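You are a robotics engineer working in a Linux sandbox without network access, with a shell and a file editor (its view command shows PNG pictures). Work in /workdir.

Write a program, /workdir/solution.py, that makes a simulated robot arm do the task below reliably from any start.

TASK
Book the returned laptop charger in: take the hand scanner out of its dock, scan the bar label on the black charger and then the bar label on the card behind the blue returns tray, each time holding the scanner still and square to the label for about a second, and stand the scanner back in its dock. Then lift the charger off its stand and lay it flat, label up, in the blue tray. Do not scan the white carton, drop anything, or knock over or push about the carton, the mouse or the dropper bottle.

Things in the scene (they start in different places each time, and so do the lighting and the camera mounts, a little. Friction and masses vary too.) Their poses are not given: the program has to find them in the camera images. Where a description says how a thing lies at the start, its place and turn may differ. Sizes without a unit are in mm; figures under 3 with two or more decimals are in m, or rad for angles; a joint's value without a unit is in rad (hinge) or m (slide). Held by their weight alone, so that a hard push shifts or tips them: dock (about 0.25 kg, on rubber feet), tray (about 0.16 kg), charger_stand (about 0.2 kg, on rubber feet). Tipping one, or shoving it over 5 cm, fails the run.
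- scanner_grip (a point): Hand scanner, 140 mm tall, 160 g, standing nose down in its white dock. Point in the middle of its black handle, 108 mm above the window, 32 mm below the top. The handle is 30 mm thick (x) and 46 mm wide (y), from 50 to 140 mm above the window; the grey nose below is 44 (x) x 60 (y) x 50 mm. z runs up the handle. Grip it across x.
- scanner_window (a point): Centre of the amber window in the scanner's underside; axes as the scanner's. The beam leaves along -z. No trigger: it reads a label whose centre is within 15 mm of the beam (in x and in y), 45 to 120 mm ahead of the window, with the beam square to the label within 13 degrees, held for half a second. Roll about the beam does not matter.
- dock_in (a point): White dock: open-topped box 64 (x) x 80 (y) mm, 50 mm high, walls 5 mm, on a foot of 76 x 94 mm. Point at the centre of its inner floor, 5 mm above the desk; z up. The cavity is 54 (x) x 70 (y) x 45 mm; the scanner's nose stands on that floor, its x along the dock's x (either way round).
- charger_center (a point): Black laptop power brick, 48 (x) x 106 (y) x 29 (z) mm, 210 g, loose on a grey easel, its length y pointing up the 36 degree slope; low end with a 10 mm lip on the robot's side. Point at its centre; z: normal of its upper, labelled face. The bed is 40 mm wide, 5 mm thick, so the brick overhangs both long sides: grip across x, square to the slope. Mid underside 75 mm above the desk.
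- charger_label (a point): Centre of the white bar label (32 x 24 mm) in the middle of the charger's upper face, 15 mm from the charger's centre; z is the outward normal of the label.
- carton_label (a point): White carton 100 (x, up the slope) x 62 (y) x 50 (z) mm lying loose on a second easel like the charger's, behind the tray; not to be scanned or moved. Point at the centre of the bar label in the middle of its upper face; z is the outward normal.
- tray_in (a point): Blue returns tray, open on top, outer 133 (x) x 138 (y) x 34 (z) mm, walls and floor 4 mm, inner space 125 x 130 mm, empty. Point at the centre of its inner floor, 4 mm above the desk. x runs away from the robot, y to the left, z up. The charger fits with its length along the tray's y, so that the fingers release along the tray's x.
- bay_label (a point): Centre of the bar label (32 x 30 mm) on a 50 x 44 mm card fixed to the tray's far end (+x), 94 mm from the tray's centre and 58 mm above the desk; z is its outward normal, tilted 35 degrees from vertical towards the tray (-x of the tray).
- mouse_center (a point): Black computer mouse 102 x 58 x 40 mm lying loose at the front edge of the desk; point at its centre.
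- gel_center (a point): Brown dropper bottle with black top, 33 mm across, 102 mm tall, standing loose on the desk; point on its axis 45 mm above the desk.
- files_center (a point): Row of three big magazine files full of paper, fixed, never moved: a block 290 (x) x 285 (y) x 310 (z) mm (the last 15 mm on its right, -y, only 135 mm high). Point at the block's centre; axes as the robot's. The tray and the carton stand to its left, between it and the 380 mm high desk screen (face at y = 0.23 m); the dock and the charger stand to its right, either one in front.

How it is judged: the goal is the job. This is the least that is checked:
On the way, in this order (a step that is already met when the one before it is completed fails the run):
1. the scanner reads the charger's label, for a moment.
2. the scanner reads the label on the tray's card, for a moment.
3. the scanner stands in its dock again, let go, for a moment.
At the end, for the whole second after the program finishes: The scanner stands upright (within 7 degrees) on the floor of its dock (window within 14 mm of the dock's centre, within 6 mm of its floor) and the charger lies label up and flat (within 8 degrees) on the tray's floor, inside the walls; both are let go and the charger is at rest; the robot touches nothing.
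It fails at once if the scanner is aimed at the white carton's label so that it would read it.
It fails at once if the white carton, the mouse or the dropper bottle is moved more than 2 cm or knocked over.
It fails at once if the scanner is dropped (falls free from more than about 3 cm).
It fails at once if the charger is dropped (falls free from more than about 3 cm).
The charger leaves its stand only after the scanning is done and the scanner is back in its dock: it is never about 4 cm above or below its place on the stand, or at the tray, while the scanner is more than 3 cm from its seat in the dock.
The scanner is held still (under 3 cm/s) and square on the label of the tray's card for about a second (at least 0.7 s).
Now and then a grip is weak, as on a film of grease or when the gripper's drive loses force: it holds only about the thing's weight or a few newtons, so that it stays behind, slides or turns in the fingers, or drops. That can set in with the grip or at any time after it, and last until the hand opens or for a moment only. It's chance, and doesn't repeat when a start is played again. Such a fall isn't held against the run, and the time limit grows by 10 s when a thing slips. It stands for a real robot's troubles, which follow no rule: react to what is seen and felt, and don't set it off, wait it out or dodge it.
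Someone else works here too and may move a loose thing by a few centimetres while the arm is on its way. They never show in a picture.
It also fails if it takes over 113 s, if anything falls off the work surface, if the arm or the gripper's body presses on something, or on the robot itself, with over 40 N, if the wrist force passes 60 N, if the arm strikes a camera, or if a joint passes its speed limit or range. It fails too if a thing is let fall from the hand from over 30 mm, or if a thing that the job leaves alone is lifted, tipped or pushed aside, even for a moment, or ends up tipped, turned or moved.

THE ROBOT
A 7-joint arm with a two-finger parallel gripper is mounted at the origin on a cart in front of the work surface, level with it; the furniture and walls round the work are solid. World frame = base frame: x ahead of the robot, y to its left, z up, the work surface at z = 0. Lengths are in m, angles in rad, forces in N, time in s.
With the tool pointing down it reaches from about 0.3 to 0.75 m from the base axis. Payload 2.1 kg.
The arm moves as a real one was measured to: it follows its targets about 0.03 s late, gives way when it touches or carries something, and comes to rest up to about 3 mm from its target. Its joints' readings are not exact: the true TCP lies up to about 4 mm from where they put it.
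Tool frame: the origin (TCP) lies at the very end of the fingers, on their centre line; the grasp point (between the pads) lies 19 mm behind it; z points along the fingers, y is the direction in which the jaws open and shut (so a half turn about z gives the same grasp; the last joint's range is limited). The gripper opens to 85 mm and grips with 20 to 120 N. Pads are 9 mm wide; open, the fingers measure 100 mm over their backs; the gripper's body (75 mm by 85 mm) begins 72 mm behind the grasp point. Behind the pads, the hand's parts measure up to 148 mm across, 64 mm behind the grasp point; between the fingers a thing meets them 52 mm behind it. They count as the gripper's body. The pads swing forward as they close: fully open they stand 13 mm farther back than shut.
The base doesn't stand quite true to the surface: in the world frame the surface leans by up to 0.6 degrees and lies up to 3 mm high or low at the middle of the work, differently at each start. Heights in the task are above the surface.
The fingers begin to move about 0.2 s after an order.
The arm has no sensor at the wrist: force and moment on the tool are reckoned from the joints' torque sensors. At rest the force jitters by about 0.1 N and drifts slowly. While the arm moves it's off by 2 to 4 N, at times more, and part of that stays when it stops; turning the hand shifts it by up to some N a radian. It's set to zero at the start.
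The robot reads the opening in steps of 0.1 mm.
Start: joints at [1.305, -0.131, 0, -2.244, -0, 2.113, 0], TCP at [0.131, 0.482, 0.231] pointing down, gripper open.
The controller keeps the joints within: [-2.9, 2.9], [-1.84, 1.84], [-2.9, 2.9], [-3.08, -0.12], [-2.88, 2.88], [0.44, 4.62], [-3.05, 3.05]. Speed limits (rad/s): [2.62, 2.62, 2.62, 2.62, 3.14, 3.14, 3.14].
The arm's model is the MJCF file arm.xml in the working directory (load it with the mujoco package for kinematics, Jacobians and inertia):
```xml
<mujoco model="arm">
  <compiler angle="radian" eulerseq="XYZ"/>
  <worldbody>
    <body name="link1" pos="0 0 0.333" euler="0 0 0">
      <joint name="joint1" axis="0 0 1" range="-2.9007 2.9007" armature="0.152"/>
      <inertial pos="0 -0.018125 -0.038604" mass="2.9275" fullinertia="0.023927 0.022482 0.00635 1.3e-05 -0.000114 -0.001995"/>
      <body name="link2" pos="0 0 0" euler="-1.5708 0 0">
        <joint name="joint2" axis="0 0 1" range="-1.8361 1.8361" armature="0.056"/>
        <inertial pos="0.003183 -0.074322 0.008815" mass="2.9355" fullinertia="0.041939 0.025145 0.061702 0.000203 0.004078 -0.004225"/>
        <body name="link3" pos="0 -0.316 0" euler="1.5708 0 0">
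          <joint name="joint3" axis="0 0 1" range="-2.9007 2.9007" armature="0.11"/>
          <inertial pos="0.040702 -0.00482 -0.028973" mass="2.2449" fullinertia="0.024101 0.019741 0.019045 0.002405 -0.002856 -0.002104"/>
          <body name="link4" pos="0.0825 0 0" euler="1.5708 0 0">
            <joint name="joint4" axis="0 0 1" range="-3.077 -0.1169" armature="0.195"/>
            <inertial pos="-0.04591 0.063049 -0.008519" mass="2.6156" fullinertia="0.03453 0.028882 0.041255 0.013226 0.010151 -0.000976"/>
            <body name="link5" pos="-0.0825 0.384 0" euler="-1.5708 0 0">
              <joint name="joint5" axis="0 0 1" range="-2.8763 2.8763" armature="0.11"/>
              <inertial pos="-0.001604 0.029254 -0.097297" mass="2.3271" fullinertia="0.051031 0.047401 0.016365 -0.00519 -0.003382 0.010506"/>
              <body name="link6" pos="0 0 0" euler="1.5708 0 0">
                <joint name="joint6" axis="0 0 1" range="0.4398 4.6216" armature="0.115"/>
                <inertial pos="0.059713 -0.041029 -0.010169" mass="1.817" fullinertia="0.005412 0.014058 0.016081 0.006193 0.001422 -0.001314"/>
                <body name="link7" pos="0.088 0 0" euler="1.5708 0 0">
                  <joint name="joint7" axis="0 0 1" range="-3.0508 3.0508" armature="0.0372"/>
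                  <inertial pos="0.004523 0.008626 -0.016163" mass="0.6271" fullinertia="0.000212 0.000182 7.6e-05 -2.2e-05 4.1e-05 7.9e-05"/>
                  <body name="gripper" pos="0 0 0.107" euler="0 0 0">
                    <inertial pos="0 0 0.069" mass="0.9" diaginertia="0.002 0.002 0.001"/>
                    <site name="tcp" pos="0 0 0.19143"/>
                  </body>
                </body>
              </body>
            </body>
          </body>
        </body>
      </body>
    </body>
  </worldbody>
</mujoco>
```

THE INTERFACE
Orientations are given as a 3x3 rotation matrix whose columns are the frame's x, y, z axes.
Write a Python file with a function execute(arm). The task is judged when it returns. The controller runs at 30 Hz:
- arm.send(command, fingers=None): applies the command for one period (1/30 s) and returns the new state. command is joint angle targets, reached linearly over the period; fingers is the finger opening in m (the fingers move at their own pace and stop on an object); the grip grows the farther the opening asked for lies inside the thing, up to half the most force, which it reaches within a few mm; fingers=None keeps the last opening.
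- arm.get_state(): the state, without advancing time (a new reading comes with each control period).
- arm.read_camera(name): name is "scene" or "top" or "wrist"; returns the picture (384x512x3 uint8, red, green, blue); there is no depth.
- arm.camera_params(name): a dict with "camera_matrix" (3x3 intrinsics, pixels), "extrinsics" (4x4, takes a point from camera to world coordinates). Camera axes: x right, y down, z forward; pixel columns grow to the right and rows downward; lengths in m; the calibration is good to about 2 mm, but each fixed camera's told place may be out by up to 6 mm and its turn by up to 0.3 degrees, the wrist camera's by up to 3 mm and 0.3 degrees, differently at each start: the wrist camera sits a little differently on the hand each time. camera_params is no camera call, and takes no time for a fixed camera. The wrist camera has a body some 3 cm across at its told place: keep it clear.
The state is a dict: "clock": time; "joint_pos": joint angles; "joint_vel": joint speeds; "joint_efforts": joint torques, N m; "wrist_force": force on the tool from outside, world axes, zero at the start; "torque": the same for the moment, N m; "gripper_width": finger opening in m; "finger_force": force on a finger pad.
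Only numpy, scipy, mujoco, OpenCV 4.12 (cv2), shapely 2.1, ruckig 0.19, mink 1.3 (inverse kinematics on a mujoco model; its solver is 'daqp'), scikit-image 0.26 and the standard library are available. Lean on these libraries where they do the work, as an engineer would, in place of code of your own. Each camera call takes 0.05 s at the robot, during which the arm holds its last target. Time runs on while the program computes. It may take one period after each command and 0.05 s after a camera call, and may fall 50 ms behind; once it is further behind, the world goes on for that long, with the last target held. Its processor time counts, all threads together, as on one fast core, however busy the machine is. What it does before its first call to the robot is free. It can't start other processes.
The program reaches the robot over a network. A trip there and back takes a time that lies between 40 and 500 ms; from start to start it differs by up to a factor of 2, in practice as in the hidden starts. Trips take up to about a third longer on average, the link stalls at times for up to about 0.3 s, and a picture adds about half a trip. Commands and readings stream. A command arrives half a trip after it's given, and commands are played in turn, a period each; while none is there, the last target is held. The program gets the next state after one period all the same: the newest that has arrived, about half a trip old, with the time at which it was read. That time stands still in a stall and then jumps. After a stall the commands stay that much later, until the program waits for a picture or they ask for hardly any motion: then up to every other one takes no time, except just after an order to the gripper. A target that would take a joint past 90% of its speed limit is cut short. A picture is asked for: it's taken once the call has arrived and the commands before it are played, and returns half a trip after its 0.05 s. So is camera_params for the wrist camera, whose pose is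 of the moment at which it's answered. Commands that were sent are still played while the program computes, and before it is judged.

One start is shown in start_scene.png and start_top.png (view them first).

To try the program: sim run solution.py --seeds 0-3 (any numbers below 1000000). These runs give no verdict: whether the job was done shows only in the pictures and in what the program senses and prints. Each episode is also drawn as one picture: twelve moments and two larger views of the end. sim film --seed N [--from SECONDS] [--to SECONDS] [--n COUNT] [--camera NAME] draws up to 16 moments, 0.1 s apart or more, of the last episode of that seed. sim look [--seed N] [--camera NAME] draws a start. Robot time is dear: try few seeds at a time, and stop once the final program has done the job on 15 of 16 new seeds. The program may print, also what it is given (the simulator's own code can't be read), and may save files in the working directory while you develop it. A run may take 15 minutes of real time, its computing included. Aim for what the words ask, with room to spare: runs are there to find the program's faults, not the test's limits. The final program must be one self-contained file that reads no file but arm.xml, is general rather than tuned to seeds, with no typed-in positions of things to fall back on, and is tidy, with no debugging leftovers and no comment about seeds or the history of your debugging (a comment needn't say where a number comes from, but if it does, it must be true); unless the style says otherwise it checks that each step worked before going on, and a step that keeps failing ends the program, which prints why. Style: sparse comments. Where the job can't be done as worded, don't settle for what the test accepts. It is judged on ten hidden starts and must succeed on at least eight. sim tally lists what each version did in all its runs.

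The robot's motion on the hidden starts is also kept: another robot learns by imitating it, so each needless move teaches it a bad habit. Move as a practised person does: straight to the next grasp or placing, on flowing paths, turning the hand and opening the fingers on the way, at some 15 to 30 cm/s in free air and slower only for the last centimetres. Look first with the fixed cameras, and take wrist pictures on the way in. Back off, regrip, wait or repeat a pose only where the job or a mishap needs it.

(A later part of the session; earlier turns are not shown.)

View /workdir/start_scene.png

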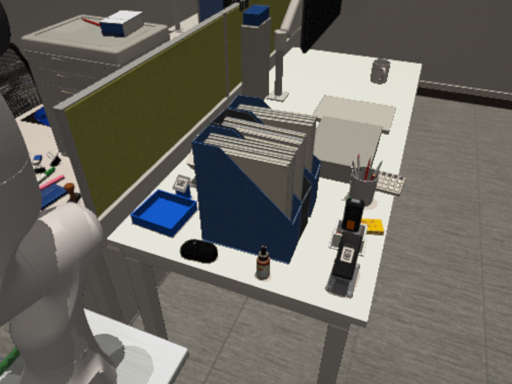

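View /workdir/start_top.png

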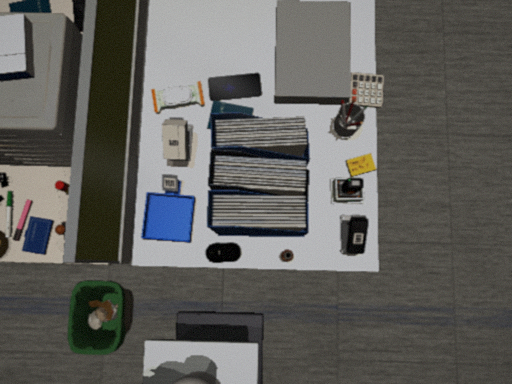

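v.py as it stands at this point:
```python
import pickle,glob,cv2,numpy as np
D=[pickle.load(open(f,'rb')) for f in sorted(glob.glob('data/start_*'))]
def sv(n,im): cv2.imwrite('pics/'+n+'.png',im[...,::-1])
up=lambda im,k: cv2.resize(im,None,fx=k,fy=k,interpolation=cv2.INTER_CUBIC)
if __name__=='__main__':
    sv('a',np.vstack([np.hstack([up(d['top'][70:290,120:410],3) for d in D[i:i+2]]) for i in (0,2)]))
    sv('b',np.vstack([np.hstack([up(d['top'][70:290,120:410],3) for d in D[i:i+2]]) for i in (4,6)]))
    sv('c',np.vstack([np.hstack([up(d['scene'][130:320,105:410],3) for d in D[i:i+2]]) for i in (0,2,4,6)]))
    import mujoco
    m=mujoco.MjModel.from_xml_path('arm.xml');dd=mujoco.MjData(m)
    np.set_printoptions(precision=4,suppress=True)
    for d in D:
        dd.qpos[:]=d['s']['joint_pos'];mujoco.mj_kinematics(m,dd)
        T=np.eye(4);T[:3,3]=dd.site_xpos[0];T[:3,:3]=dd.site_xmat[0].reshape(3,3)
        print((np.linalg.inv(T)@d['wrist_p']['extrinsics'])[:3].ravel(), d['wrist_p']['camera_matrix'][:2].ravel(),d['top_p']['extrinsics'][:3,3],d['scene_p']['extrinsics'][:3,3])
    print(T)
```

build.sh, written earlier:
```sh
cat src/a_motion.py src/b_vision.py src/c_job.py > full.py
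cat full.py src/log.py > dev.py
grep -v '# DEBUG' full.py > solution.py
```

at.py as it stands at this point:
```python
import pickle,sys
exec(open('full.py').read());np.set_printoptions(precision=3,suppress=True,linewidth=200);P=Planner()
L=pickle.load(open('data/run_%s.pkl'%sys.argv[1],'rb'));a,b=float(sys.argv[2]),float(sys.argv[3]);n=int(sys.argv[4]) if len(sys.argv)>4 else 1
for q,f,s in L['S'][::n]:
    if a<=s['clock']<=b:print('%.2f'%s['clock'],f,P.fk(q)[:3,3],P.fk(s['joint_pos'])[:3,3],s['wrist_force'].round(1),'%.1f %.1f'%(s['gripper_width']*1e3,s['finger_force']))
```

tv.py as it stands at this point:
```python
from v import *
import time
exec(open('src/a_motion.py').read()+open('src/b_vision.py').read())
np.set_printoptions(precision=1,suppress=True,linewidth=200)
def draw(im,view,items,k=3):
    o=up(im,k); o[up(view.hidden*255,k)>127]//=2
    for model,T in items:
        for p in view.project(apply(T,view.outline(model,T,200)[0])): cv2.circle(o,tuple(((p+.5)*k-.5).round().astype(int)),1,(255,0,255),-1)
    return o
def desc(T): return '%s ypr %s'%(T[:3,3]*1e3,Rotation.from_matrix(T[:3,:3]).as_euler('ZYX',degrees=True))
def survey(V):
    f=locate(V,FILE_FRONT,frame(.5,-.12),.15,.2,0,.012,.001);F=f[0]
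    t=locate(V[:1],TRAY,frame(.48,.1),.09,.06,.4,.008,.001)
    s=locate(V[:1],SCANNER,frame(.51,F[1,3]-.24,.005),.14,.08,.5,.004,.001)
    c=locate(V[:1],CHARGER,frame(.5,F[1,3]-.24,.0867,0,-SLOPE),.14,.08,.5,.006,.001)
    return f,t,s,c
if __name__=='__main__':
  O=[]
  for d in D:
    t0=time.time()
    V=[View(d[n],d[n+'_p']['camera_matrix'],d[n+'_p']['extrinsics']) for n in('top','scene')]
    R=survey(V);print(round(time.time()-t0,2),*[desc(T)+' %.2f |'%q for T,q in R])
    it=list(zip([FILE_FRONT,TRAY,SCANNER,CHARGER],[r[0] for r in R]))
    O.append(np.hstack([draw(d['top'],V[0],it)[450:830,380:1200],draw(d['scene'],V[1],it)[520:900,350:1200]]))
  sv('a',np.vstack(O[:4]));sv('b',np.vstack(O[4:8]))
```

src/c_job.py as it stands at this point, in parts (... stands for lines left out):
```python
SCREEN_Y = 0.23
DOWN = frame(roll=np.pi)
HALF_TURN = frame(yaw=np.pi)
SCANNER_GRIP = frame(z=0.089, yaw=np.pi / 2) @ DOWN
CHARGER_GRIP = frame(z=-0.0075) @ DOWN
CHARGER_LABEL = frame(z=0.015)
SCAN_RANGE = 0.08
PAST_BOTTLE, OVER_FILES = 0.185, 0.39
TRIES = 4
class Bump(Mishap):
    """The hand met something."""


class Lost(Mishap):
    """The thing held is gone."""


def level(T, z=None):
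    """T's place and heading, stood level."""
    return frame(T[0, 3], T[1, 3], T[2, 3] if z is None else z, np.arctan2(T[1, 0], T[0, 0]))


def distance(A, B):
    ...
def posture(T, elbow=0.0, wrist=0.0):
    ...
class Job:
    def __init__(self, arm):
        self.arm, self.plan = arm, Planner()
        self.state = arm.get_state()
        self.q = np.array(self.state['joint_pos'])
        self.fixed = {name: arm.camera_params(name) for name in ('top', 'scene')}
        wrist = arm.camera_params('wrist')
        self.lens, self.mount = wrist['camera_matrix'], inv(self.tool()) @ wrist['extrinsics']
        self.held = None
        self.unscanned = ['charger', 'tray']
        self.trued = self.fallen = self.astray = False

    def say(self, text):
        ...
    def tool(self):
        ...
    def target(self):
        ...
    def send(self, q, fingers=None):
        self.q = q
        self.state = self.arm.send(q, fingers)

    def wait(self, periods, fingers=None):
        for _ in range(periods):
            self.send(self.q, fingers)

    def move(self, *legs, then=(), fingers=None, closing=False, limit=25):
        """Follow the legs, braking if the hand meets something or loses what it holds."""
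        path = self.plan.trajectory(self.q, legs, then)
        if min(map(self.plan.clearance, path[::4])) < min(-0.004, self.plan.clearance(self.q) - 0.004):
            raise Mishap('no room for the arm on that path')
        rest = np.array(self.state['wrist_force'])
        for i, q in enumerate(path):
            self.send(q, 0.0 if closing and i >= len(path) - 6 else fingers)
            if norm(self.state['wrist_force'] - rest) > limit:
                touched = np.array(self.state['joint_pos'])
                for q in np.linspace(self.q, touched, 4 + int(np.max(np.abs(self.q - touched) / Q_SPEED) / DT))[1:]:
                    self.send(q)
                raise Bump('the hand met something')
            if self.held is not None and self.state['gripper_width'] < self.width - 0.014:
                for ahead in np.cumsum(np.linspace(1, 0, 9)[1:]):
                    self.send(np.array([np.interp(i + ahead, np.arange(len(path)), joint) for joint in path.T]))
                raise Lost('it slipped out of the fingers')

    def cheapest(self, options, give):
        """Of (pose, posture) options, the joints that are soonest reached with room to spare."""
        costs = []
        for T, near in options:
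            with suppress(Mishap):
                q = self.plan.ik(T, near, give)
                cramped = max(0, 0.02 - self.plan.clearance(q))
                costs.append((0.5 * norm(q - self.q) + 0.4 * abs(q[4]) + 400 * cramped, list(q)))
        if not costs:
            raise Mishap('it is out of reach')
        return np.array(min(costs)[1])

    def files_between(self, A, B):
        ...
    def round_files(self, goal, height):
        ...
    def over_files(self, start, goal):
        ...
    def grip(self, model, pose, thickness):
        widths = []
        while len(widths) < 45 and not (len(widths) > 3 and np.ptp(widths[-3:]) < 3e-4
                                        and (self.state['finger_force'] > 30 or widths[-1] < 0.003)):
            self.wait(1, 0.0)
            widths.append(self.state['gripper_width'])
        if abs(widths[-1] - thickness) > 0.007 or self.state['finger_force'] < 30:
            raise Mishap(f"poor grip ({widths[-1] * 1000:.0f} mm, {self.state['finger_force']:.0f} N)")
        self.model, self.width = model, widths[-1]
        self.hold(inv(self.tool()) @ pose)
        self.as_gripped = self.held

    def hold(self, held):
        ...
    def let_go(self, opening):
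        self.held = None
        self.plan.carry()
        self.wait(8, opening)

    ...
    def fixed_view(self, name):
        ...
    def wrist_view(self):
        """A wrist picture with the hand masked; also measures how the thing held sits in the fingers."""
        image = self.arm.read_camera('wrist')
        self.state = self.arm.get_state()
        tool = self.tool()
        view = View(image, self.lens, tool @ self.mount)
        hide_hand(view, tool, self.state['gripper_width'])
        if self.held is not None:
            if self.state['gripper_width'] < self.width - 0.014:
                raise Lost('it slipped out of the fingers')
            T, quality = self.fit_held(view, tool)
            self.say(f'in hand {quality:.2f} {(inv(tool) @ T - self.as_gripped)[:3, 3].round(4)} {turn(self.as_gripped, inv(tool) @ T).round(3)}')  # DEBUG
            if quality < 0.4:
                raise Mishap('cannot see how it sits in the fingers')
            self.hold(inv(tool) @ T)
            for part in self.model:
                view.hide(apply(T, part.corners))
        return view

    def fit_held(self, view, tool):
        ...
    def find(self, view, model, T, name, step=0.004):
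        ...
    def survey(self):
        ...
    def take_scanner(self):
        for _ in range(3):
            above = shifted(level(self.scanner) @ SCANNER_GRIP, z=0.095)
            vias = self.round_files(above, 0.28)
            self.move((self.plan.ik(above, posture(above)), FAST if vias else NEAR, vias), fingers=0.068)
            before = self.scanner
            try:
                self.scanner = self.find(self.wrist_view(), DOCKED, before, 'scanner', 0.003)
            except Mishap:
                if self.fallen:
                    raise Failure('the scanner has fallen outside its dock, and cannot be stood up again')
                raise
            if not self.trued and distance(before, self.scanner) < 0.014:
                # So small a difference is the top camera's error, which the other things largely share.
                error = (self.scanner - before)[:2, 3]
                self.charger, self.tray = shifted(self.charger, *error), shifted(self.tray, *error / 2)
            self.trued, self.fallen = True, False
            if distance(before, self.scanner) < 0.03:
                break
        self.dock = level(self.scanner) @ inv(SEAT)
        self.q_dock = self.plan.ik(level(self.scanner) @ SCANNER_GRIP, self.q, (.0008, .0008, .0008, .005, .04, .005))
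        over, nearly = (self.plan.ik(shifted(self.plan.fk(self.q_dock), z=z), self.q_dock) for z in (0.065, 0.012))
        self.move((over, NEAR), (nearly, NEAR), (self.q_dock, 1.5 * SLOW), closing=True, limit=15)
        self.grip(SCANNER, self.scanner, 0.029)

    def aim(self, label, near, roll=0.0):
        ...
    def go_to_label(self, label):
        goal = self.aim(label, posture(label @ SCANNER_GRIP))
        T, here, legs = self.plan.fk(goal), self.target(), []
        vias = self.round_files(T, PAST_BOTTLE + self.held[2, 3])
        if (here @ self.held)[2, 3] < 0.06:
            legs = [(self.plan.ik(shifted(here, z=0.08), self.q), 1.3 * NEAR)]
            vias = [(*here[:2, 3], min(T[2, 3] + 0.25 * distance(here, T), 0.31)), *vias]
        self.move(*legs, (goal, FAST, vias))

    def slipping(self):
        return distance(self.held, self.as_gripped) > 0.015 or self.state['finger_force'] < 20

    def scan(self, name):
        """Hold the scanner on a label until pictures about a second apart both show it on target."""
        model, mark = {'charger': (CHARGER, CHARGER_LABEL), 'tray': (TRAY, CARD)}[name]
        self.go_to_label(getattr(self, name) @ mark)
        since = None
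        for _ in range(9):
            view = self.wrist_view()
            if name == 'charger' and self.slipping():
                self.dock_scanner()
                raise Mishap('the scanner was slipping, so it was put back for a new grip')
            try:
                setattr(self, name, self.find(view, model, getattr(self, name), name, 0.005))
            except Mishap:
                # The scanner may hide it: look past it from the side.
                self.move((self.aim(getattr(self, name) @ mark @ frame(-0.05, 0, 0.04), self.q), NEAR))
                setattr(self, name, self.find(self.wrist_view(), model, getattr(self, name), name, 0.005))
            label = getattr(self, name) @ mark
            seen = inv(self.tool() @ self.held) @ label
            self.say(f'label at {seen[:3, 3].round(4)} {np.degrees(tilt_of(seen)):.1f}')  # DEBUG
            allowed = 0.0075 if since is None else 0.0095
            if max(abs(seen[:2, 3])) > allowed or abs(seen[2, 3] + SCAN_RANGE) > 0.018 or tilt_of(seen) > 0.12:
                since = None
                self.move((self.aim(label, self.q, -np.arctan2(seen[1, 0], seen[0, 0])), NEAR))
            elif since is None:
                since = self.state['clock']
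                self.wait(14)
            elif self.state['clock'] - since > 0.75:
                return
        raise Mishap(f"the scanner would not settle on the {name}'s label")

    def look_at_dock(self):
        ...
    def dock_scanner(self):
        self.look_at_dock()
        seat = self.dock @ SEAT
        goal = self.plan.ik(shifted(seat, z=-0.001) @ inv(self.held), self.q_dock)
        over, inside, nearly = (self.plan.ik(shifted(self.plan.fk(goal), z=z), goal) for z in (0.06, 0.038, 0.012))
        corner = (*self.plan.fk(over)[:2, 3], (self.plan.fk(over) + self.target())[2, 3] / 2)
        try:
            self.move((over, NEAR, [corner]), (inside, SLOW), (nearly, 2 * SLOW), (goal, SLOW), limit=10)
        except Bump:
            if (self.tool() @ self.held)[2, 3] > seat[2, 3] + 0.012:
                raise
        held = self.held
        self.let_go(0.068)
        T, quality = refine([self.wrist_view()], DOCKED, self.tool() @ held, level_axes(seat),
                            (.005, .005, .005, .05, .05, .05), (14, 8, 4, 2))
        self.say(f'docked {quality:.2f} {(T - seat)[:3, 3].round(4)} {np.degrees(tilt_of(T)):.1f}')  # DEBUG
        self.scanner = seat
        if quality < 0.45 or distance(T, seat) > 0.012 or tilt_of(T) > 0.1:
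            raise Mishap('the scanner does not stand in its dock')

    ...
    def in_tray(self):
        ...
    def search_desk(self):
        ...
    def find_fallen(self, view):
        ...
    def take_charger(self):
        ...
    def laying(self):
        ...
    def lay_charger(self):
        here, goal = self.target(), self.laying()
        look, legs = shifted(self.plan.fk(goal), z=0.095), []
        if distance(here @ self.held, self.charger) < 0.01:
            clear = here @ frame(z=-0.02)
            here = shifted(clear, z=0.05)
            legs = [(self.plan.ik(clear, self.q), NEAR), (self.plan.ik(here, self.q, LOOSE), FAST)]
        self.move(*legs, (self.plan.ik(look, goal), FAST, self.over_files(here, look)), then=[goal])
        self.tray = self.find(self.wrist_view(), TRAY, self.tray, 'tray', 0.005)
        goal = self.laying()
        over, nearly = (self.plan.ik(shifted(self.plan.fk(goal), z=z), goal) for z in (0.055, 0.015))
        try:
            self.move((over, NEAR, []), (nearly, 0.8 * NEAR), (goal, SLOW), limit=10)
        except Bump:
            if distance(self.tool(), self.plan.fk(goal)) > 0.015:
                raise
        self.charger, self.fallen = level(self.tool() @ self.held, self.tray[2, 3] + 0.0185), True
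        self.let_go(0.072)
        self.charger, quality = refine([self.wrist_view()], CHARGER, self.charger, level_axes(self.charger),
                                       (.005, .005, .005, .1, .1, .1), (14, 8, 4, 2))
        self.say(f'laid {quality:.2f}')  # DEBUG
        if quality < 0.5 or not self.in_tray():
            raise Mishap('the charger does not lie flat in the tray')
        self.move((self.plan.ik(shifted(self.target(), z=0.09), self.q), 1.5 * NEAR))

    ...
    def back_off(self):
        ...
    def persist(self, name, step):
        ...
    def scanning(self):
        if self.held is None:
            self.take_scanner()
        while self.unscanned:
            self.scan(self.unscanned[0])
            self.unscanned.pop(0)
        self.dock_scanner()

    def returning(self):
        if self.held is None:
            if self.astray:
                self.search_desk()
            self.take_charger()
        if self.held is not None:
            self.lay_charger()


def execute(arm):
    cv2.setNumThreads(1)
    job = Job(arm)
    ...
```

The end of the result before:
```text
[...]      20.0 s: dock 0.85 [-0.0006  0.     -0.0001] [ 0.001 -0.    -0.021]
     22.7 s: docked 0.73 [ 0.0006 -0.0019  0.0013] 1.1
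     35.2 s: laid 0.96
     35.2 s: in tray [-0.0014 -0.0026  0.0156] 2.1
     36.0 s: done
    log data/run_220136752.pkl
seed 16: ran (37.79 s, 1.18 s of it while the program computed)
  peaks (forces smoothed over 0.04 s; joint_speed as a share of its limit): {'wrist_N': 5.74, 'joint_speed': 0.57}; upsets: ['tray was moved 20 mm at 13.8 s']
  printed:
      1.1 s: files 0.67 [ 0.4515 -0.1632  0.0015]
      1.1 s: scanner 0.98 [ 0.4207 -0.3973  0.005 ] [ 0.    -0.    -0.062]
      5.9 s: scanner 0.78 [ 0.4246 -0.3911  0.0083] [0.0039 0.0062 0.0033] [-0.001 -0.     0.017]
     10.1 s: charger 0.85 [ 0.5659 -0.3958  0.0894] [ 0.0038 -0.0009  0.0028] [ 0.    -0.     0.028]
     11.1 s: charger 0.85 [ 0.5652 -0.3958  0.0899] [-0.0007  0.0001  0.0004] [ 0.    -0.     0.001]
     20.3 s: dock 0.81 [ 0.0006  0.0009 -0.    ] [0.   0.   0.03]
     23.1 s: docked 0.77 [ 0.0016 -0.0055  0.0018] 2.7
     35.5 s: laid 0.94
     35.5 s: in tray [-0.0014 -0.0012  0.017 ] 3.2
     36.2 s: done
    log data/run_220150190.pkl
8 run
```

```bash
cd /workdir; python at.py 220109102 7.0 9.6 3; cat > t5.py <<'E'
from v import *
import os
exec(open('full.py').read())
exec(open('tv.py').read().split('np.set_printoptions')[1].split('def survey')[0].split('\n',1)[1])
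np.set_printoptions(precision=1,suppress=True,linewidth=200)
P=Planner();H0=inv(SCANNER_GRIP);O=[];O2=[]
A=[DISPLAY,Part(HANDLE,-.4),SCANNER[2],Part(prism(23,31,37,40),-.3)]
for f in sorted(glob.glob('data/run_220*')):
    L=pickle.load(open(f,'rb'));c,s=L['C']['wrist'];K=c['camera_matrix'];M=inv(P.fk(s['joint_pos']))@c['extrinsics'];print(f)
    for n,im,s,k in L['I']:
        tool=P.fk(s['joint_pos'])
        if n!='wrist' or abs(s['gripper_width']-.068)>.002 or tool[1,3]>0:continue
        v=View(im,K,tool@M);hide_hand(v,tool,s['gripper_width']);T=level(tool@H0,.005)
        if tool[2,3]>.15: R=[locate([v],m,T,.02,.02,.2,.003) for m in(DOCKED,SCANNER,A)];O.append(draw(np.clip(im*1.5,0,255).astype('u1'),v,[(DOCKED,R[0][0])],3)[330:810,560:900])
        else: R=[refine([v],m,T,level_axes(T),(.005, .005, .005, .05, .05, .05), (14, 8, 4, 2)) for m in(DOCKED,SCANNER,A)];O2.append(draw(np.clip(im*1.5,0,255).astype('u1'),v,[(DOCKED,R[0][0])],3)[330:1150,560:900])
        print('  ','%.1f'%s['clock'],*['%.2f %s |'%(q,desc(X)) for X,q in R])
sv('a',np.vstack([np.hstack(O[:6]),np.hstack(O2[:6])]))
E
python t5.py
```

View /workdir/pics/a.png

```text
7.04 0.0 [ 0.418 -0.412  0.094] [ 0.418 -0.412  0.094] [-1.5  0.1 -0.5] 68.0 0.0
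7.12 0.0 [ 0.418 -0.412  0.094] [ 0.418 -0.412  0.094] [-1.1  0.  -0.9] 58.4 0.0
7.25 0.0 [ 0.418 -0.412  0.094] [ 0.418 -0.412  0.094] [-1.2  0.  -1. ] 39.6 0.0
7.35 0.0 [ 0.418 -0.412  0.094] [ 0.418 -0.412  0.094] [-0.1 -1.  -0.3] 28.7 59.1
7.45 0.0 [ 0.418 -0.412  0.094] [ 0.418 -0.412  0.094] [-0.8  0.3  0.5] 28.7 59.5
7.53 0.0 [ 0.418 -0.412  0.095] [ 0.418 -0.412  0.094] [-0.5  0.5  2. ] 28.7 60.1
7.65 0.0 [ 0.418 -0.412  0.099] [ 0.418 -0.412  0.094] [-0.8  0.1 -0.8] 29.9 4.8
7.75 0.0 [ 0.418 -0.412  0.107] [ 0.418 -0.412  0.094] [-0.7  0.5 -0.8] 29.9 3.4
7.84 0.0 [ 0.418 -0.412  0.12 ] [ 0.419 -0.412  0.095] [-1.1  0.1 -3.5] 29.9 3.4
7.93 0.0 [ 0.418 -0.412  0.136] [ 0.419 -0.413  0.102] [ 0.6  1.4 -4.5] 29.9 3.4
8.05 0.0 [ 0.418 -0.412  0.152] [ 0.419 -0.413  0.119] [ 0.5 -0.2 -3.7] 29.9 2.2
8.15 0.0 [ 0.418 -0.412  0.169] [ 0.419 -0.414  0.137] [-1.4  3.2 -2.2] 29.8 2.6
8.25 0.0 [ 0.418 -0.412  0.188] [ 0.419 -0.413  0.152] [ 1.   1.4 -1.8] 24.0 0.0
8.32 0.0 [ 0.421 -0.412  0.207] [ 0.42  -0.413  0.164] [-1.7  0.6 -3.5] 5.8 0.0
8.43 0.0 [ 0.424 -0.413  0.218] [ 0.422 -0.414  0.184] [-0.4  2.1 -4.1] 0.0 0.0
8.55 0.0 [ 0.426 -0.414  0.222] [ 0.423 -0.415  0.211] [ 0.4  1.2 -0.9] 0.0 0.0
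8.65 0.074 [ 0.426 -0.414  0.222] [ 0.422 -0.417  0.224] [-2.9  0.2 -0.8] 0.0 0.0
8.74 0.074 [ 0.426 -0.414  0.222] [ 0.422 -0.416  0.224] [-1.9  0.6 -0.1] 0.0 0.0
8.84 0.074 [ 0.426 -0.414  0.222] [ 0.426 -0.414  0.221] [ 0.6  2.1 -0.7] 0.0 0.0
8.94 0.068 [ 0.426 -0.414  0.221] [ 0.428 -0.413  0.221] [-0.5  0.2 -1.7] 0.0 0.0
9.04 0.068 [ 0.424 -0.413  0.214] [ 0.427 -0.415  0.222] [-0.8 -0.  -2.1] 12.1 0.0
9.14 0.068 [ 0.421 -0.412  0.202] [ 0.426 -0.414  0.221] [-1.2  0.3  0.8] 27.2 0.0
9.25 0.068 [ 0.419 -0.411  0.193] [ 0.421 -0.412  0.214] [-2.7 -0.5  0.7] 43.5 0.0
9.35 0.068 [ 0.418 -0.412  0.189] [ 0.419 -0.41   0.201] [-1.9  1.2 -0.1] 58.4 0.0
data/run_220088957.pkl
   6.2 0.83 [ 589.8 -414.6    2.6] ypr [13.4 -0.   0. ] | 0.97 [ 589.7 -414.3    1.7] ypr [13.4 -0.   0.1] | 0.83 [ 589.7 -414.5    2.4] ypr [13.4 -0.   0.1] |
data/run_220090195.pkl
   6.1 0.79 [ 478.6 -389.8    4.9] ypr [-12.4  -0.   -0. ] | 0.96 [ 478.2 -390.6    6.8] ypr [-14.5  -0.1  -0. ] | 0.83 [ 478.5 -390.4    6. ] ypr [-14.3  -0.1  -0. ] |
   22.5 0.68 [ 479.  -389.1    6. ] ypr [-17.9  -0.8  -1.3] | 0.88 [ 479.  -388.6    6.2] ypr [-17.5  -0.7  -1.1] | 0.71 [ 479.1 -388.6    6.2] ypr [-17.9  -0.8  -1.1] |
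data/run_220091135.pkl
   6.0 0.78 [ 555.8 -393.4    0.7] ypr [-14.4  -0.1   0. ] | 0.97 [ 555.5 -393.5    1.1] ypr [-14.7   0.    0. ] | 0.80 [ 555.7 -393.5    1.1] ypr [-14.6  -0.1   0. ] |
data/run_220109102.pkl
   5.3 0.72 [ 417.5 -411.8    5. ] ypr [16.4  0.1 -0. ] | 0.95 [ 417.7 -412.1    5.8] ypr [16.3  0.1 -0. ] | 0.74 [ 417.6 -412.     5.6] ypr [16.5  0.1 -0. ] |
   9.7 0.71 [ 413.9 -416.     8.3] ypr [15.9  0.1 -0. ] | 0.95 [ 414.1 -416.4    9. ] ypr [15.9  0.1 -0.1] | 0.74 [ 414.  -416.4    8.9] ypr [15.8  0.1 -0. ] |
data/run_220131091.pkl
   5.8 0.87 [ 585.5 -416.3    4.5] ypr [16.   0.1  0. ] | 0.96 [ 585.5 -416.1    4.2] ypr [16.  0.  0.] | 0.86 [ 585.4 -416.2    4.4] ypr [15.9  0.1  0. ] |
data/run_220131134.pkl
   5.9 0.68 [ 577.9 -398.4    6.1] ypr [18.4  0.  -0. ] | 0.93 [ 578.3 -398.4    6. ] ypr [15.1 -0.1 -0. ] | 0.71 [ 578.5 -398.2    5.6] ypr [15.2 -0.1 -0. ] |
data/run_220136752.pkl
   5.9 0.79 [ 591.3 -417.4    0.8] ypr [-5.3 -0.   0. ] | 0.96 [ 591.5 -416.6   -0.3] ypr [-6.5 -0.1  0.1] | 0.76 [ 591.6 -416.6   -0.5] ypr [-5.5 -0.1  0. ] |
data/run_220150190.pkl
   5.9 0.78 [ 424.5 -391.1    8.3] ypr [-2.6 -0.  -0. ] | 0.91 [ 424.4 -391.5    9.2] ypr [-2.4 -0.  -0.1] | 0.79 [ 424.5 -391.4    8.8] ypr [-2.7 -0.  -0.1] |
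Traceback (most recent call last):
  File "/workdir/t5.py", line 17, in <module>
    sv('a',np.vstack([np.hstack(O[:6]),np.hstack(O2[:6])]))
           ~~~~~~~~~^^^^^^^^^^^^^^^^^^^^^^^^^^^^^^^^^^^^^^
ValueError: all the input array dimensions except for the concatenation axis must match exactly, but along dimension 1, the array at index 0 has size 2040 and the array at index 1 has size 340
```

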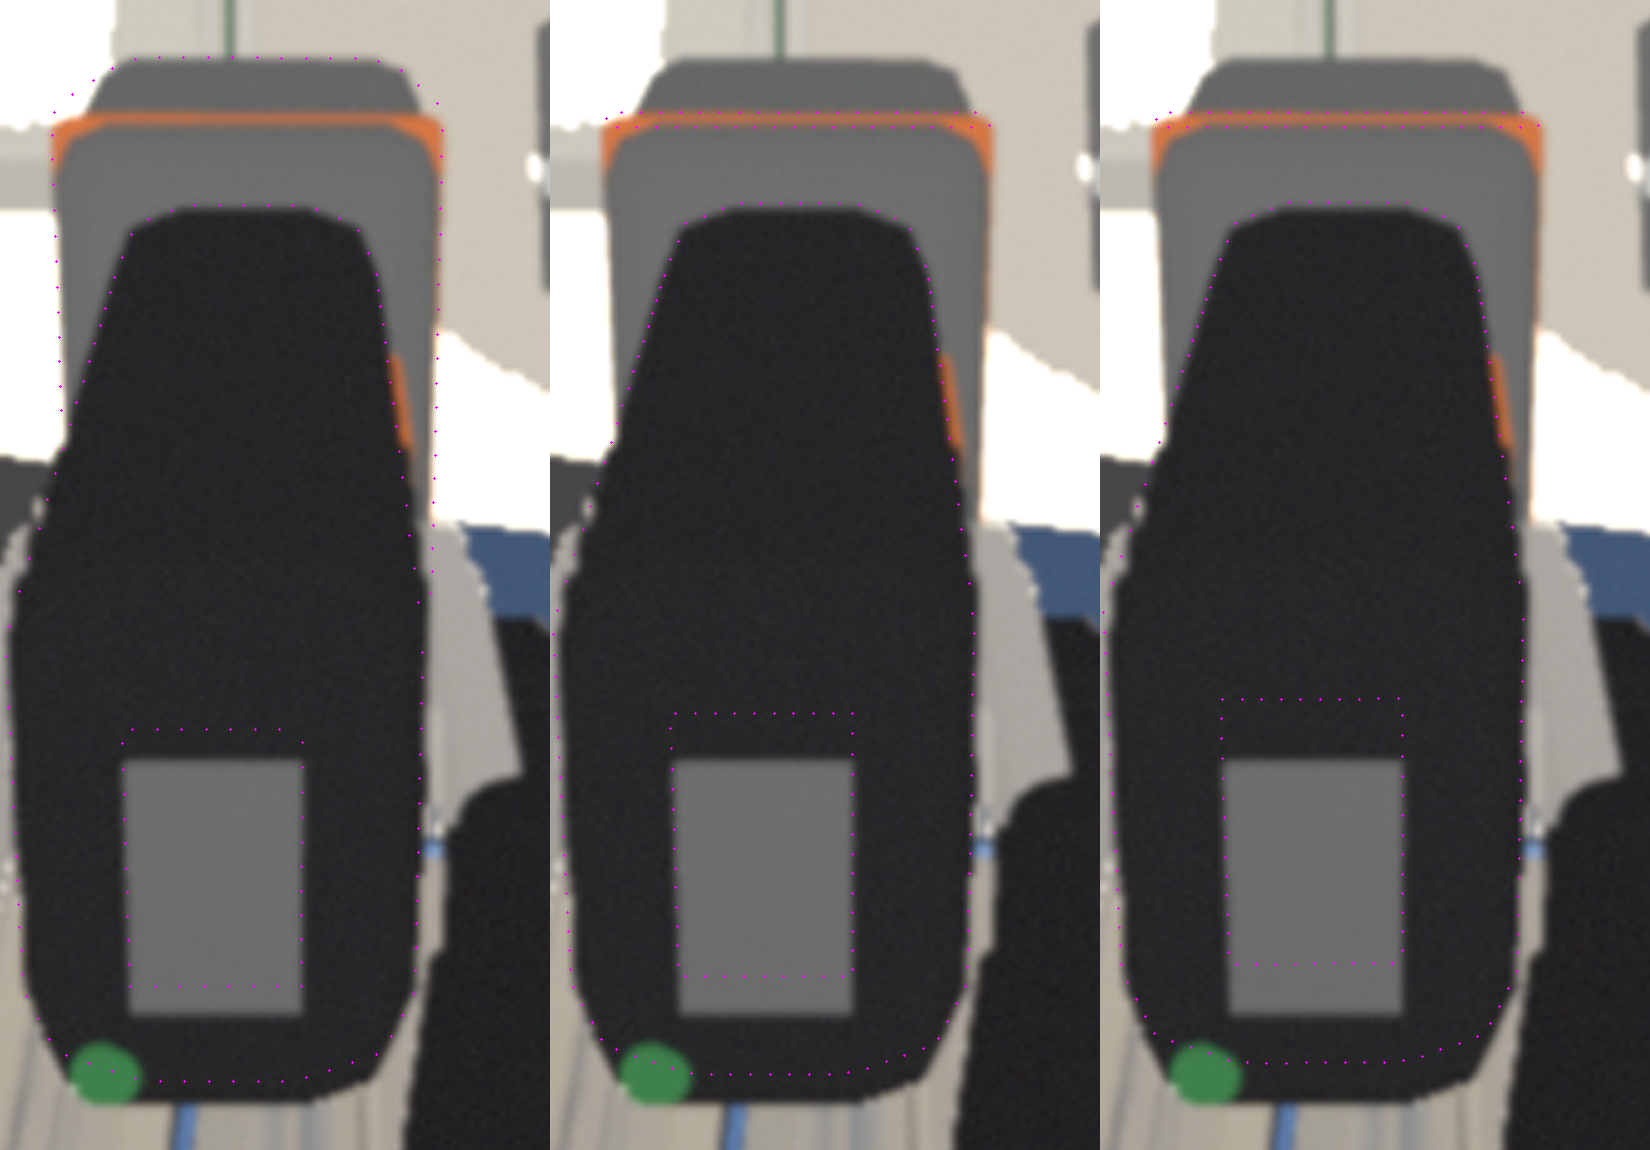

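```bash
cd /workdir; cat > wk.py <<'E'
import pickle,glob,sys,numpy as np
for f in sys.argv[1:]:
    S=pickle.load(open(f,'rb'))['S'];t=[s['clock'] for i,(q,fi,s) in enumerate(S) if i>25 and all(x[1]==0 for x in S[i-25:i+1]) and s['finger_force']<40]
    if t:print(f,t[0],t[-1])
E
python wk.py data/run_2*
python - <<'E'
s=open('src/c_job.py').read()
s=s.replace('''def level(''','''class Weak(Mishap):
    """The grip is giving way."""


def level(''',1)
s=s.replace("closing=False, limit=25):","closing=False, limit=25, turn_back=0.0):")
s=s.replace('''        """Follow the legs, braking if the hand meets something or loses what it holds."""''','''        """Follow the legs. Brakes if the hand meets something, loses what it holds, or feels its grip weaken
        within `turn_back` of where it took hold."""''')
a=s.index("            if self.held is not None and self.state['gripper_width'] < self.width - 0.014:\n                for ahead");b=s.index("    def cheapest")
s=s[:a]+'''            if self.held is not None and (self.emptied() or self.state['finger_force'] < WEAK_FORCE
                                          and distance(self.tool(), self.plan.fk(self.q_grip)) < turn_back):
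                for ahead in np.cumsum(np.linspace(1, 0, 8)[1:]):
                    self.send(np.array([np.interp(i + ahead, np.arange(len(path)), joint) for joint in path.T]))
                raise Lost('it slipped out of the fingers') if self.emptied() else Weak('the grip went weak')

    def emptied(self):
        return self.state['gripper_width'] < self.width - 0.014

'''+s[b:]
s=s.replace("            if self.state['gripper_width'] < self.width - 0.014:\n","            if self.emptied():\n")
s=s.replace("self.model, self.width = model, widths[-1]","self.model, self.width, self.q_grip = model, widths[-1], self.q")
s=s.replace("['finger_force'] > 30","['finger_force'] > WEAK_FORCE").replace("['finger_force'] < 30","['finger_force'] < WEAK_FORCE").replace("TRIES = 4","WEAK_FORCE = 25\nTRIES = 4")
s=s.replace('''        self.wait(8, opening)
''','''        self.wait(11, opening)

    def put_back(self):
        """Undo a lift that has only just begun, and let go."""
        self.wait(6)
        grip = self.plan.fk(self.q_grip)
        legs = [(self.plan.ik(grip @ frame(z=-0.015), self.q_grip), NEAR)] if distance(self.target(), grip) > 0.02 else []
        with suppress(Bump):
            self.move(*legs, (self.q_grip, SLOW), limit=10)
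        self.let_go(0.074)
''')
s=s.replace('''    def slipping(self):
        return distance(self.held, self.as_gripped) > 0.015 or self.state['finger_force'] < 20

''','')
s=s.replace('''            if name == 'charger' and self.slipping():
                self.dock_scanner()
                raise Mishap('the scanner was slipping, so it was put back for a new grip')
''','''            slipping = distance(self.held, self.as_gripped) > 0.015 or self.state['finger_force'] < WEAK_FORCE
            if slipping and name == 'charger':
                raise Weak('the scanner is slipping')
''')
s=s.replace("self.move(*legs, (goal, FAST, vias))","self.move(*legs, (goal, FAST, vias), turn_back=0.4)")
s=s.replace('''        while self.unscanned:
            self.scan(self.unscanned[0])
            self.unscanned.pop(0)
''','''        try:
            while self.unscanned:
                self.scan(self.unscanned[0])
                self.unscanned.pop(0)
        except Weak:
            offset = (self.target() - self.plan.fk(self.q_grip))[:3, 3]
            if norm(offset[:2]) < 0.003 and offset[2] < 0.07:
                self.put_back()
            else:
                self.dock_scanner()
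            raise
''')
s=s.replace('''        if self.held is not None:
            self.lay_charger()
''','''        if self.held is not None:
            try:
                self.lay_charger()
            except Weak:
                self.put_back()
                self.fallen = True
                raise
''')
s=s.replace("self.over_files(here, look)), then=[goal])","self.over_files(here, look)), then=[goal],\n                  turn_back=0.03 if legs else 0.0)")
s=s.replace("self.find(self.wrist_view(), DOCKED,","self.find(self.wrist_view(), SCANNER,").replace("refine([self.wrist_view()], DOCKED,","refine([self.wrist_view()], SCANNER,")
s=s.replace('''        self.dock = level(self.scanner) @ inv(SEAT)
''','''        under = level(self.scanner) @ inv(SEAT)
        self.dock = level(self.dock, under[2, 3]) if self.dock is not None and distance(self.dock, under) < 0.01 else under
''').replace("        self.held = None\n        self.unscanned","        self.held = self.dock = None\n        self.unscanned")
s=s.replace("        self.q_dock = self.plan.ik(level(self.scanner) @ SCANNER_GRIP, self.q, (.0008, .0008, .0008, .005, .04, .005))\n        over, nearly = (self.plan.ik(shifted(self.plan.fk(self.q_dock), z=z), self.q_dock) for z in (0.065, 0.012))\n        self.move((over, NEAR), (nearly, NEAR), (self.q_dock,","        goal = self.plan.ik(level(self.scanner) @ SCANNER_GRIP, self.q, (.0008, .0008, .0008, .005, .04, .005))\n        over, nearly = (self.plan.ik(shifted(self.plan.fk(goal), z=z), goal) for z in (0.065, 0.012))\n        self.move((over, NEAR), (nearly, NEAR), (goal,").replace("self.q_dock","self.q_grip")
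open('src/c_job.py','w').write(s)
E
sh build.sh; export OMP_NUM_THREADS=1; python dry.py 0 3
cat > src/inj.py <<'E'

# fault injection: loosen or open the fingers for a moment once a condition is met
_send=_Log.send
def _isend(s,q,fingers=None):
    if not hasattr(s,'P'): s.P=Planner(); s.left=None
    if fingers is not None: s.want=fingers
    st=s.a.get_state(); p=s.P.fk(q)[:3,3]; w=st['gripper_width']
    if s.left is None and st['finger_force']>30 and INJ(p,w): s.left=N; s.w=w+DW; print('inject',st['clock'],p)
    if s.left:
        s.left-=1; return _send(s,q,s.w if s.left else s.want)
    return _send(s,q,fingers)
_Log.send=_isend
E
mk(){ (cat dev.py; echo "INJ=lambda p,w:$2; N=$3; DW=$4" | sed 's/; N/\nN/; s/; DW/\nDW/'; cat src/inj.py) > $1.py; }
mk i1 "w>.04 and p[1]>-.2 and p[2]>.36" 12 .012
mk i2 "w>.04 and p[1]>0 and p[2]<.2" 12 .012
mk i3 "w<.035 and p[2]>.2" 3 .002
sim run dev.py --seeds 9 > o0.txt; sim run i1.py --seeds 10 > o1.txt;sim run i2.py --seeds 11 > o2.txt;sim run i3.py --seeds 12 > o3.txt; cat o[0-3].txt | grep -v 'label at\|tray 0.[89]\|files 0'| cut -c1-200
```

```text
data/run_219655328.pkl 31.1917 31.1917
data/run_220109102.pkl 7.5917 8.575
data/run_220131134.pkl 27.325 27.7333
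0 t32 D [ 0.423 -0.419] 13 C 0.535 gap 0.018 take_c ('files', np.int64(13)) other 0.027 take_c acc 7.1 lay travel 40.8 cpu 0.6 
1 t32 D [ 0.444 -0.382] -8 C 0.559 gap 0.021 lay ('screen', np.int64(12)) other 0.036 take_c acc 9.1 lay travel 42.1 cpu 0.6 
2 t33 D [ 0.579 -0.416] 4 C 0.447 gap 0.023 lay ('screen', np.int64(12)) other 0.038 dock acc 6.4 lay travel 48.4 cpu 0.5 
seed 9: ran (41.86 s, 1.31 s of it while the program computed)
  peaks (forces smoothed over 0.04 s; joint_speed as a share of its limit): {'wrist_N': 5.96, 'joint_speed': 0.54}; upsets: ['tray was moved 22 mm at 36.2 s']
  printed:
      0.6 s: scanner 0.98 [ 0.4251 -0.4066  0.005 ] [ 0.    -0.001  0.317]
      0.6 s: charger 1.00 [ 0.5592 -0.4188  0.0867] [ 0.036 -0.627  0.112]
      5.3 s: scanner 0.95 [ 0.4177 -0.412   0.0059] [-0.0074 -0.0055  0.0009] [-0.001  0.001 -0.033]
      8.9 s: scanning: the grip went weak
     11.2 s: scanner 0.94 [ 0.4169 -0.412   0.0054] [-0.0008  0.     -0.0005] [-0.     0.001 -0.017]
     15.1 s: in hand 0.93 [-0.0019 -0.0009 -0.    ] [ 0.001 -0.028 -0.002]
     15.1 s: charger 0.88 [ 0.556  -0.4218  0.0848] [ 0.0041  0.0024 -0.0019] [ 0.    -0.    -0.008]
     15.8 s: in hand 0.94 [-0.0023 -0.001   0.    ] [ 0.001 -0.03  -0.003]
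     15.8 s: charger 0.87 [ 0.5563 -0.4228  0.0849] [ 0.0004 -0.001   0.0001] [ 0.    -0.     0.004]
     16.6 s: in hand 0.94 [-0.0048 -0.0009 -0.    ] [ 0.001 -0.05  -0.003]
     16.6 s: charger 0.86 [ 0.5559 -0.4217  0.0844] [-0.0005  0.0011 -0.0005] [ 0.    -0.    -0.001]
     20.0 s: in hand 0.93 [-0.014  -0.0008 -0.0004] [-0.    -0.104  0.001]
     20.7 s: in hand 0.92 [-0.014  -0.0008 -0.0004] [-0.001 -0.104  0.002]
     21.6 s: in hand 0.92 [-0.014  -0.0007 -0.0004] [-0.001 -0.104  0.004]
     25.0 s: in hand 0.92 [-0.014  -0.0007 -0.0004] [-0.001 -0.103  0.004]
     25.0 s: dock 0.83 [-0.0001  0.0004 -0.    ] [ 0.     0.    -0.018]
     27.7 s: docked 0.94 [ 0.0008 -0.0002  0.0005] 1.3
     30.2 s: charger 0.97 [ 0.5565 -0.4215  0.0868] [0.0007 0.0001 0.0025] [ 0.     0.    -0.011]
     37.1 s: in hand 0.93 [ 0.0021 -0.0008  0.    ] [ 0.002  0.013 -0.007]
     39.6 s: laid 0.92
     39.6 s: in tray [-0.0051  0.0008  0.015 ] 1.9
     40.4 s: done
    log data/run_220288803.pkl
seed 9 drawn, picture: /workdir/pics/film_28_9.png
1 run
seed 10: ran (46.56 s, 1.97 s of it while the program computed)
  peaks (forces smoothed over 0.04 s; joint_speed as a share of its limit): {'wrist_N': 8.65, 'joint_speed': 0.6}
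  printed:
      0.7 s: scanner 0.96 [ 0.5863 -0.4127  0.005 ] [-0.     0.     0.206]
      0.7 s: charger 0.98 [ 0.4358 -0.4043  0.0866] [ 0.031 -0.628  0.094]
      6.2 s: scanner 0.97 [ 0.5897 -0.4141  0.0025] [ 0.0034 -0.0013 -0.0025] [ 0.001 -0.     0.022]
     10.9 s: in hand 0.92 [-0.0023  0.0025 -0.0001] [-0.002 -0.022 -0.001]
     10.9 s: charger 1.00 [ 0.4428 -0.406   0.0856] [ 0.0036 -0.0004 -0.001 ] [ 0.    -0.     0.013]
     11.8 s: in hand 0.92 [-0.0023  0.0025 -0.0001] [-0.002 -0.022 -0.   ]
     11.8 s: charger 1.00 [ 0.443  -0.4058  0.0853] [ 0.0001  0.0002 -0.0003] [ 0.    -0.    -0.002]
     15.2 s: in hand 0.93 [-0.0204  0.0024 -0.0012] [-0.003 -0.143  0.003]
     15.2 s: tray 1.00 [0.493  0.1081 0.0017] [ 0.0027 -0.0005  0.0018] [-0.    0.    0.01]
     16.1 s: in hand 0.93 [-0.0203  0.0024 -0.0011] [-0.003 -0.14   0.004]
     17.1 s: in hand 0.93 [-0.0203  0.0025 -0.0011] [-0.003 -0.141  0.005]
     21.1 s: in hand 0.90 [-0.0202  0.0026 -0.0011] [-0.004 -0.139  0.005]
     21.1 s: dock 0.85 [-0.0009 -0.0007  0.0001] [0.    0.    0.011]
     24.0 s: docked 0.96 [ 0.001  -0.0012  0.0014] 0.4
     26.5 s: charger 0.93 [ 0.4432 -0.4107  0.0866] [ 0.0002 -0.0049  0.0013] [ 0.    -0.    -0.013]
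    inject 30.5667 [ 0.46066333 -0.19286881  0.39075364]
     31.8 s: returning the charger: it slipped out of the fingers
     33.9 s: fallen 0.95 [ 0.4651 -0.1123  0.3199]
     36.5 s: fallen 1.00 [ 0.4699 -0.1128  0.3202] 0.8
     36.5 s: tray 0.64 [4.935e-01 1.050e-01 2.000e-04] [ 0.0003 -0.0025 -0.0021] [-0.    -0.     0.003]
     36.5 s: in tray [-0.0115 -0.2186  0.32  ] 0.8
     41.8 s: in hand 0.86 [-0.0002  0.0016 -0.0041] [ 0.002  0.007 -0.011]
     44.3 s: laid 0.97
     44.3 s: in tray [-0.0002 -0.0064  0.0161] 2.9
     45.0 s: done
    log data/run_220343204.pkl
seed 10 drawn, picture: /workdir/pics/film_29_10.png
1 run
seed 11: ran (39.68 s, 1.86 s of it while the program computed)
  peaks (forces smoothed over 0.04 s; joint_speed as a share of its limit): {'wrist_N': 7.29, 'joint_speed': 0.56}
  printed:
      0.7 s: scanner 0.92 [ 0.5462 -0.3948  0.005 ] [ 0.    -0.    -0.274]
      0.7 s: charger 1.00 [ 0.4176 -0.3679  0.0867] [-0.052 -0.627 -0.16 ]
      6.0 s: scanner 0.97 [ 0.5555 -0.3935  0.0013] [ 0.0093  0.0013 -0.0037] [0.    0.    0.016]
     10.7 s: in hand 0.90 [-0.0006 -0.0006 -0.    ] [-0.001 -0.015  0.007]
     10.7 s: charger 1.00 [ 0.4279 -0.3668  0.0815] [ 0.001  -0.0003 -0.0052] [ 0.    -0.     0.004]
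     11.6 s: in hand 0.91 [-0.0006 -0.0005 -0.    ] [-0.002 -0.015  0.009]
     11.6 s: charger 1.00 [ 0.4288 -0.3665  0.0796] [ 0.0009  0.0003 -0.0019] [ 0.    -0.    -0.001]
     14.7 s: in hand 0.92 [-0.0006 -0.0005 -0.    ] [-0.002 -0.015  0.008]
     15.6 s: in hand 0.92 [-0.0006 -0.0006  0.    ] [-0.002 -0.015  0.008]
     19.6 s: in hand 0.79 [-0.0006 -0.0005  0.    ] [-0.002 -0.015  0.009]
     19.6 s: dock 0.77 [ 0.0019 -0.0009  0.    ] [-0.     0.    -0.005]
     22.6 s: docked 0.87 [ 0.0003  0.0002 -0.0002] 1.0
     25.0 s: charger 0.92 [ 0.4343 -0.3692  0.0828] [ 0.0055 -0.0027  0.0032] [ 0.     0.    -0.007]
    inject 30.675 [0.46452192 0.10725399 0.19376113]
     31.7 s: returning the charger: it slipped out of the fingers
     35.3 s: fallen 0.99 [0.455  0.1049 0.0199]
     38.2 s: fallen 0.99 [0.4651 0.1113 0.0095] 1.6
     38.2 s: in tray [ 0.0032 -0.0042  0.015 ] 1.6
     38.2 s: done
    log data/run_220390473.pkl
seed 11 drawn, picture: /workdir/pics/film_30_11.png
1 run
seed 12: ran (51.26 s, 1.48 s of it while the program computed)
  peaks (forces smoothed over 0.04 s; joint_speed as a share of its limit): {'wrist_N': 5.99, 'joint_speed': 0.66}
  printed:
      1.0 s: scanner 0.97 [ 0.4754 -0.3835  0.005 ] [ 0.     0.    -0.287]
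      1.0 s: charger 1.00 [ 0.6053 -0.3761  0.0867] [ 0.049 -0.627  0.152]
      6.1 s: scanner 0.95 [ 0.4781 -0.3906  0.0069] [ 0.0027 -0.0071  0.0018] [-0.001 -0.001  0.033]
    inject 9.1 [ 0.48053771 -0.38899961  0.20213942]
     11.1 s: in hand 0.90 [-0.0027  0.0003  0.    ] [ 0.006 -0.024  0.013]
     11.1 s: dock 0.80 [-0.0065 -0.0048  0.0001] [ 0.     0.    -0.021]
     12.2 s: in hand 0.94 [-0.0028  0.0003  0.    ] [ 0.006 -0.026  0.016]
     12.2 s: dock 0.78 [ 0.0009 -0.0001 -0.0002] [ 0.    -0.    -0.009]
     15.9 s: docked 0.94 [ 0.0003 -0.0011  0.0004] 1.2
     15.9 s: scanning: the grip went weak
     18.3 s: scanner 0.97 [ 0.476  -0.3917  0.0062] [-0.003  -0.0011 -0.0006] [-0.001 -0.001  0.007]
     22.5 s: in hand 0.92 [ 0.0008  0.0016 -0.0001] [-0.008 -0.021  0.002]
     22.5 s: charger 1.00 [ 0.6115 -0.3806  0.0879] [0.0035 0.0027 0.0011] [ 0.    -0.     0.021]
     23.5 s: in hand 0.92 [ 0.0008  0.0017 -0.0001] [-0.009 -0.021  0.004]
     23.5 s: charger 1.00 [ 0.6105 -0.381   0.0884] [-0.001  -0.0004  0.0005] [ 0.    -0.     0.001]
     27.2 s: in hand 0.91 [ 0.0008  0.0019 -0.0002] [-0.01  -0.021  0.003]
     28.1 s: in hand 0.91 [ 0.0008  0.0019 -0.0002] [-0.01  -0.021  0.003]
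     32.0 s: in hand 0.90 [ 0.0008  0.0019 -0.0002] [-0.011 -0.02   0.004]
     32.0 s: dock 0.87 [-0.0004  0.002  -0.0001] [ 0.    -0.    -0.008]
     34.9 s: docked 0.86 [ 0.0001 -0.0004  0.0009] 1.4
     38.3 s: charger 1.00 [ 0.6048 -0.3837  0.0879] [-0.0057 -0.0027 -0.0005] [-0.     0.    -0.026]
     46.1 s: in hand 0.69 [-0.0027  0.0004  0.0002] [ 0.002 -0.013 -0.002]
     48.8 s: laid 0.80
     48.8 s: in tray [-0.0029 -0.0058  0.0159] 2.5
     49.6 s: done
    log data/run_220448424.pkl
seed 12 drawn, picture: /workdir/pics/film_31_12.png
1 run
```

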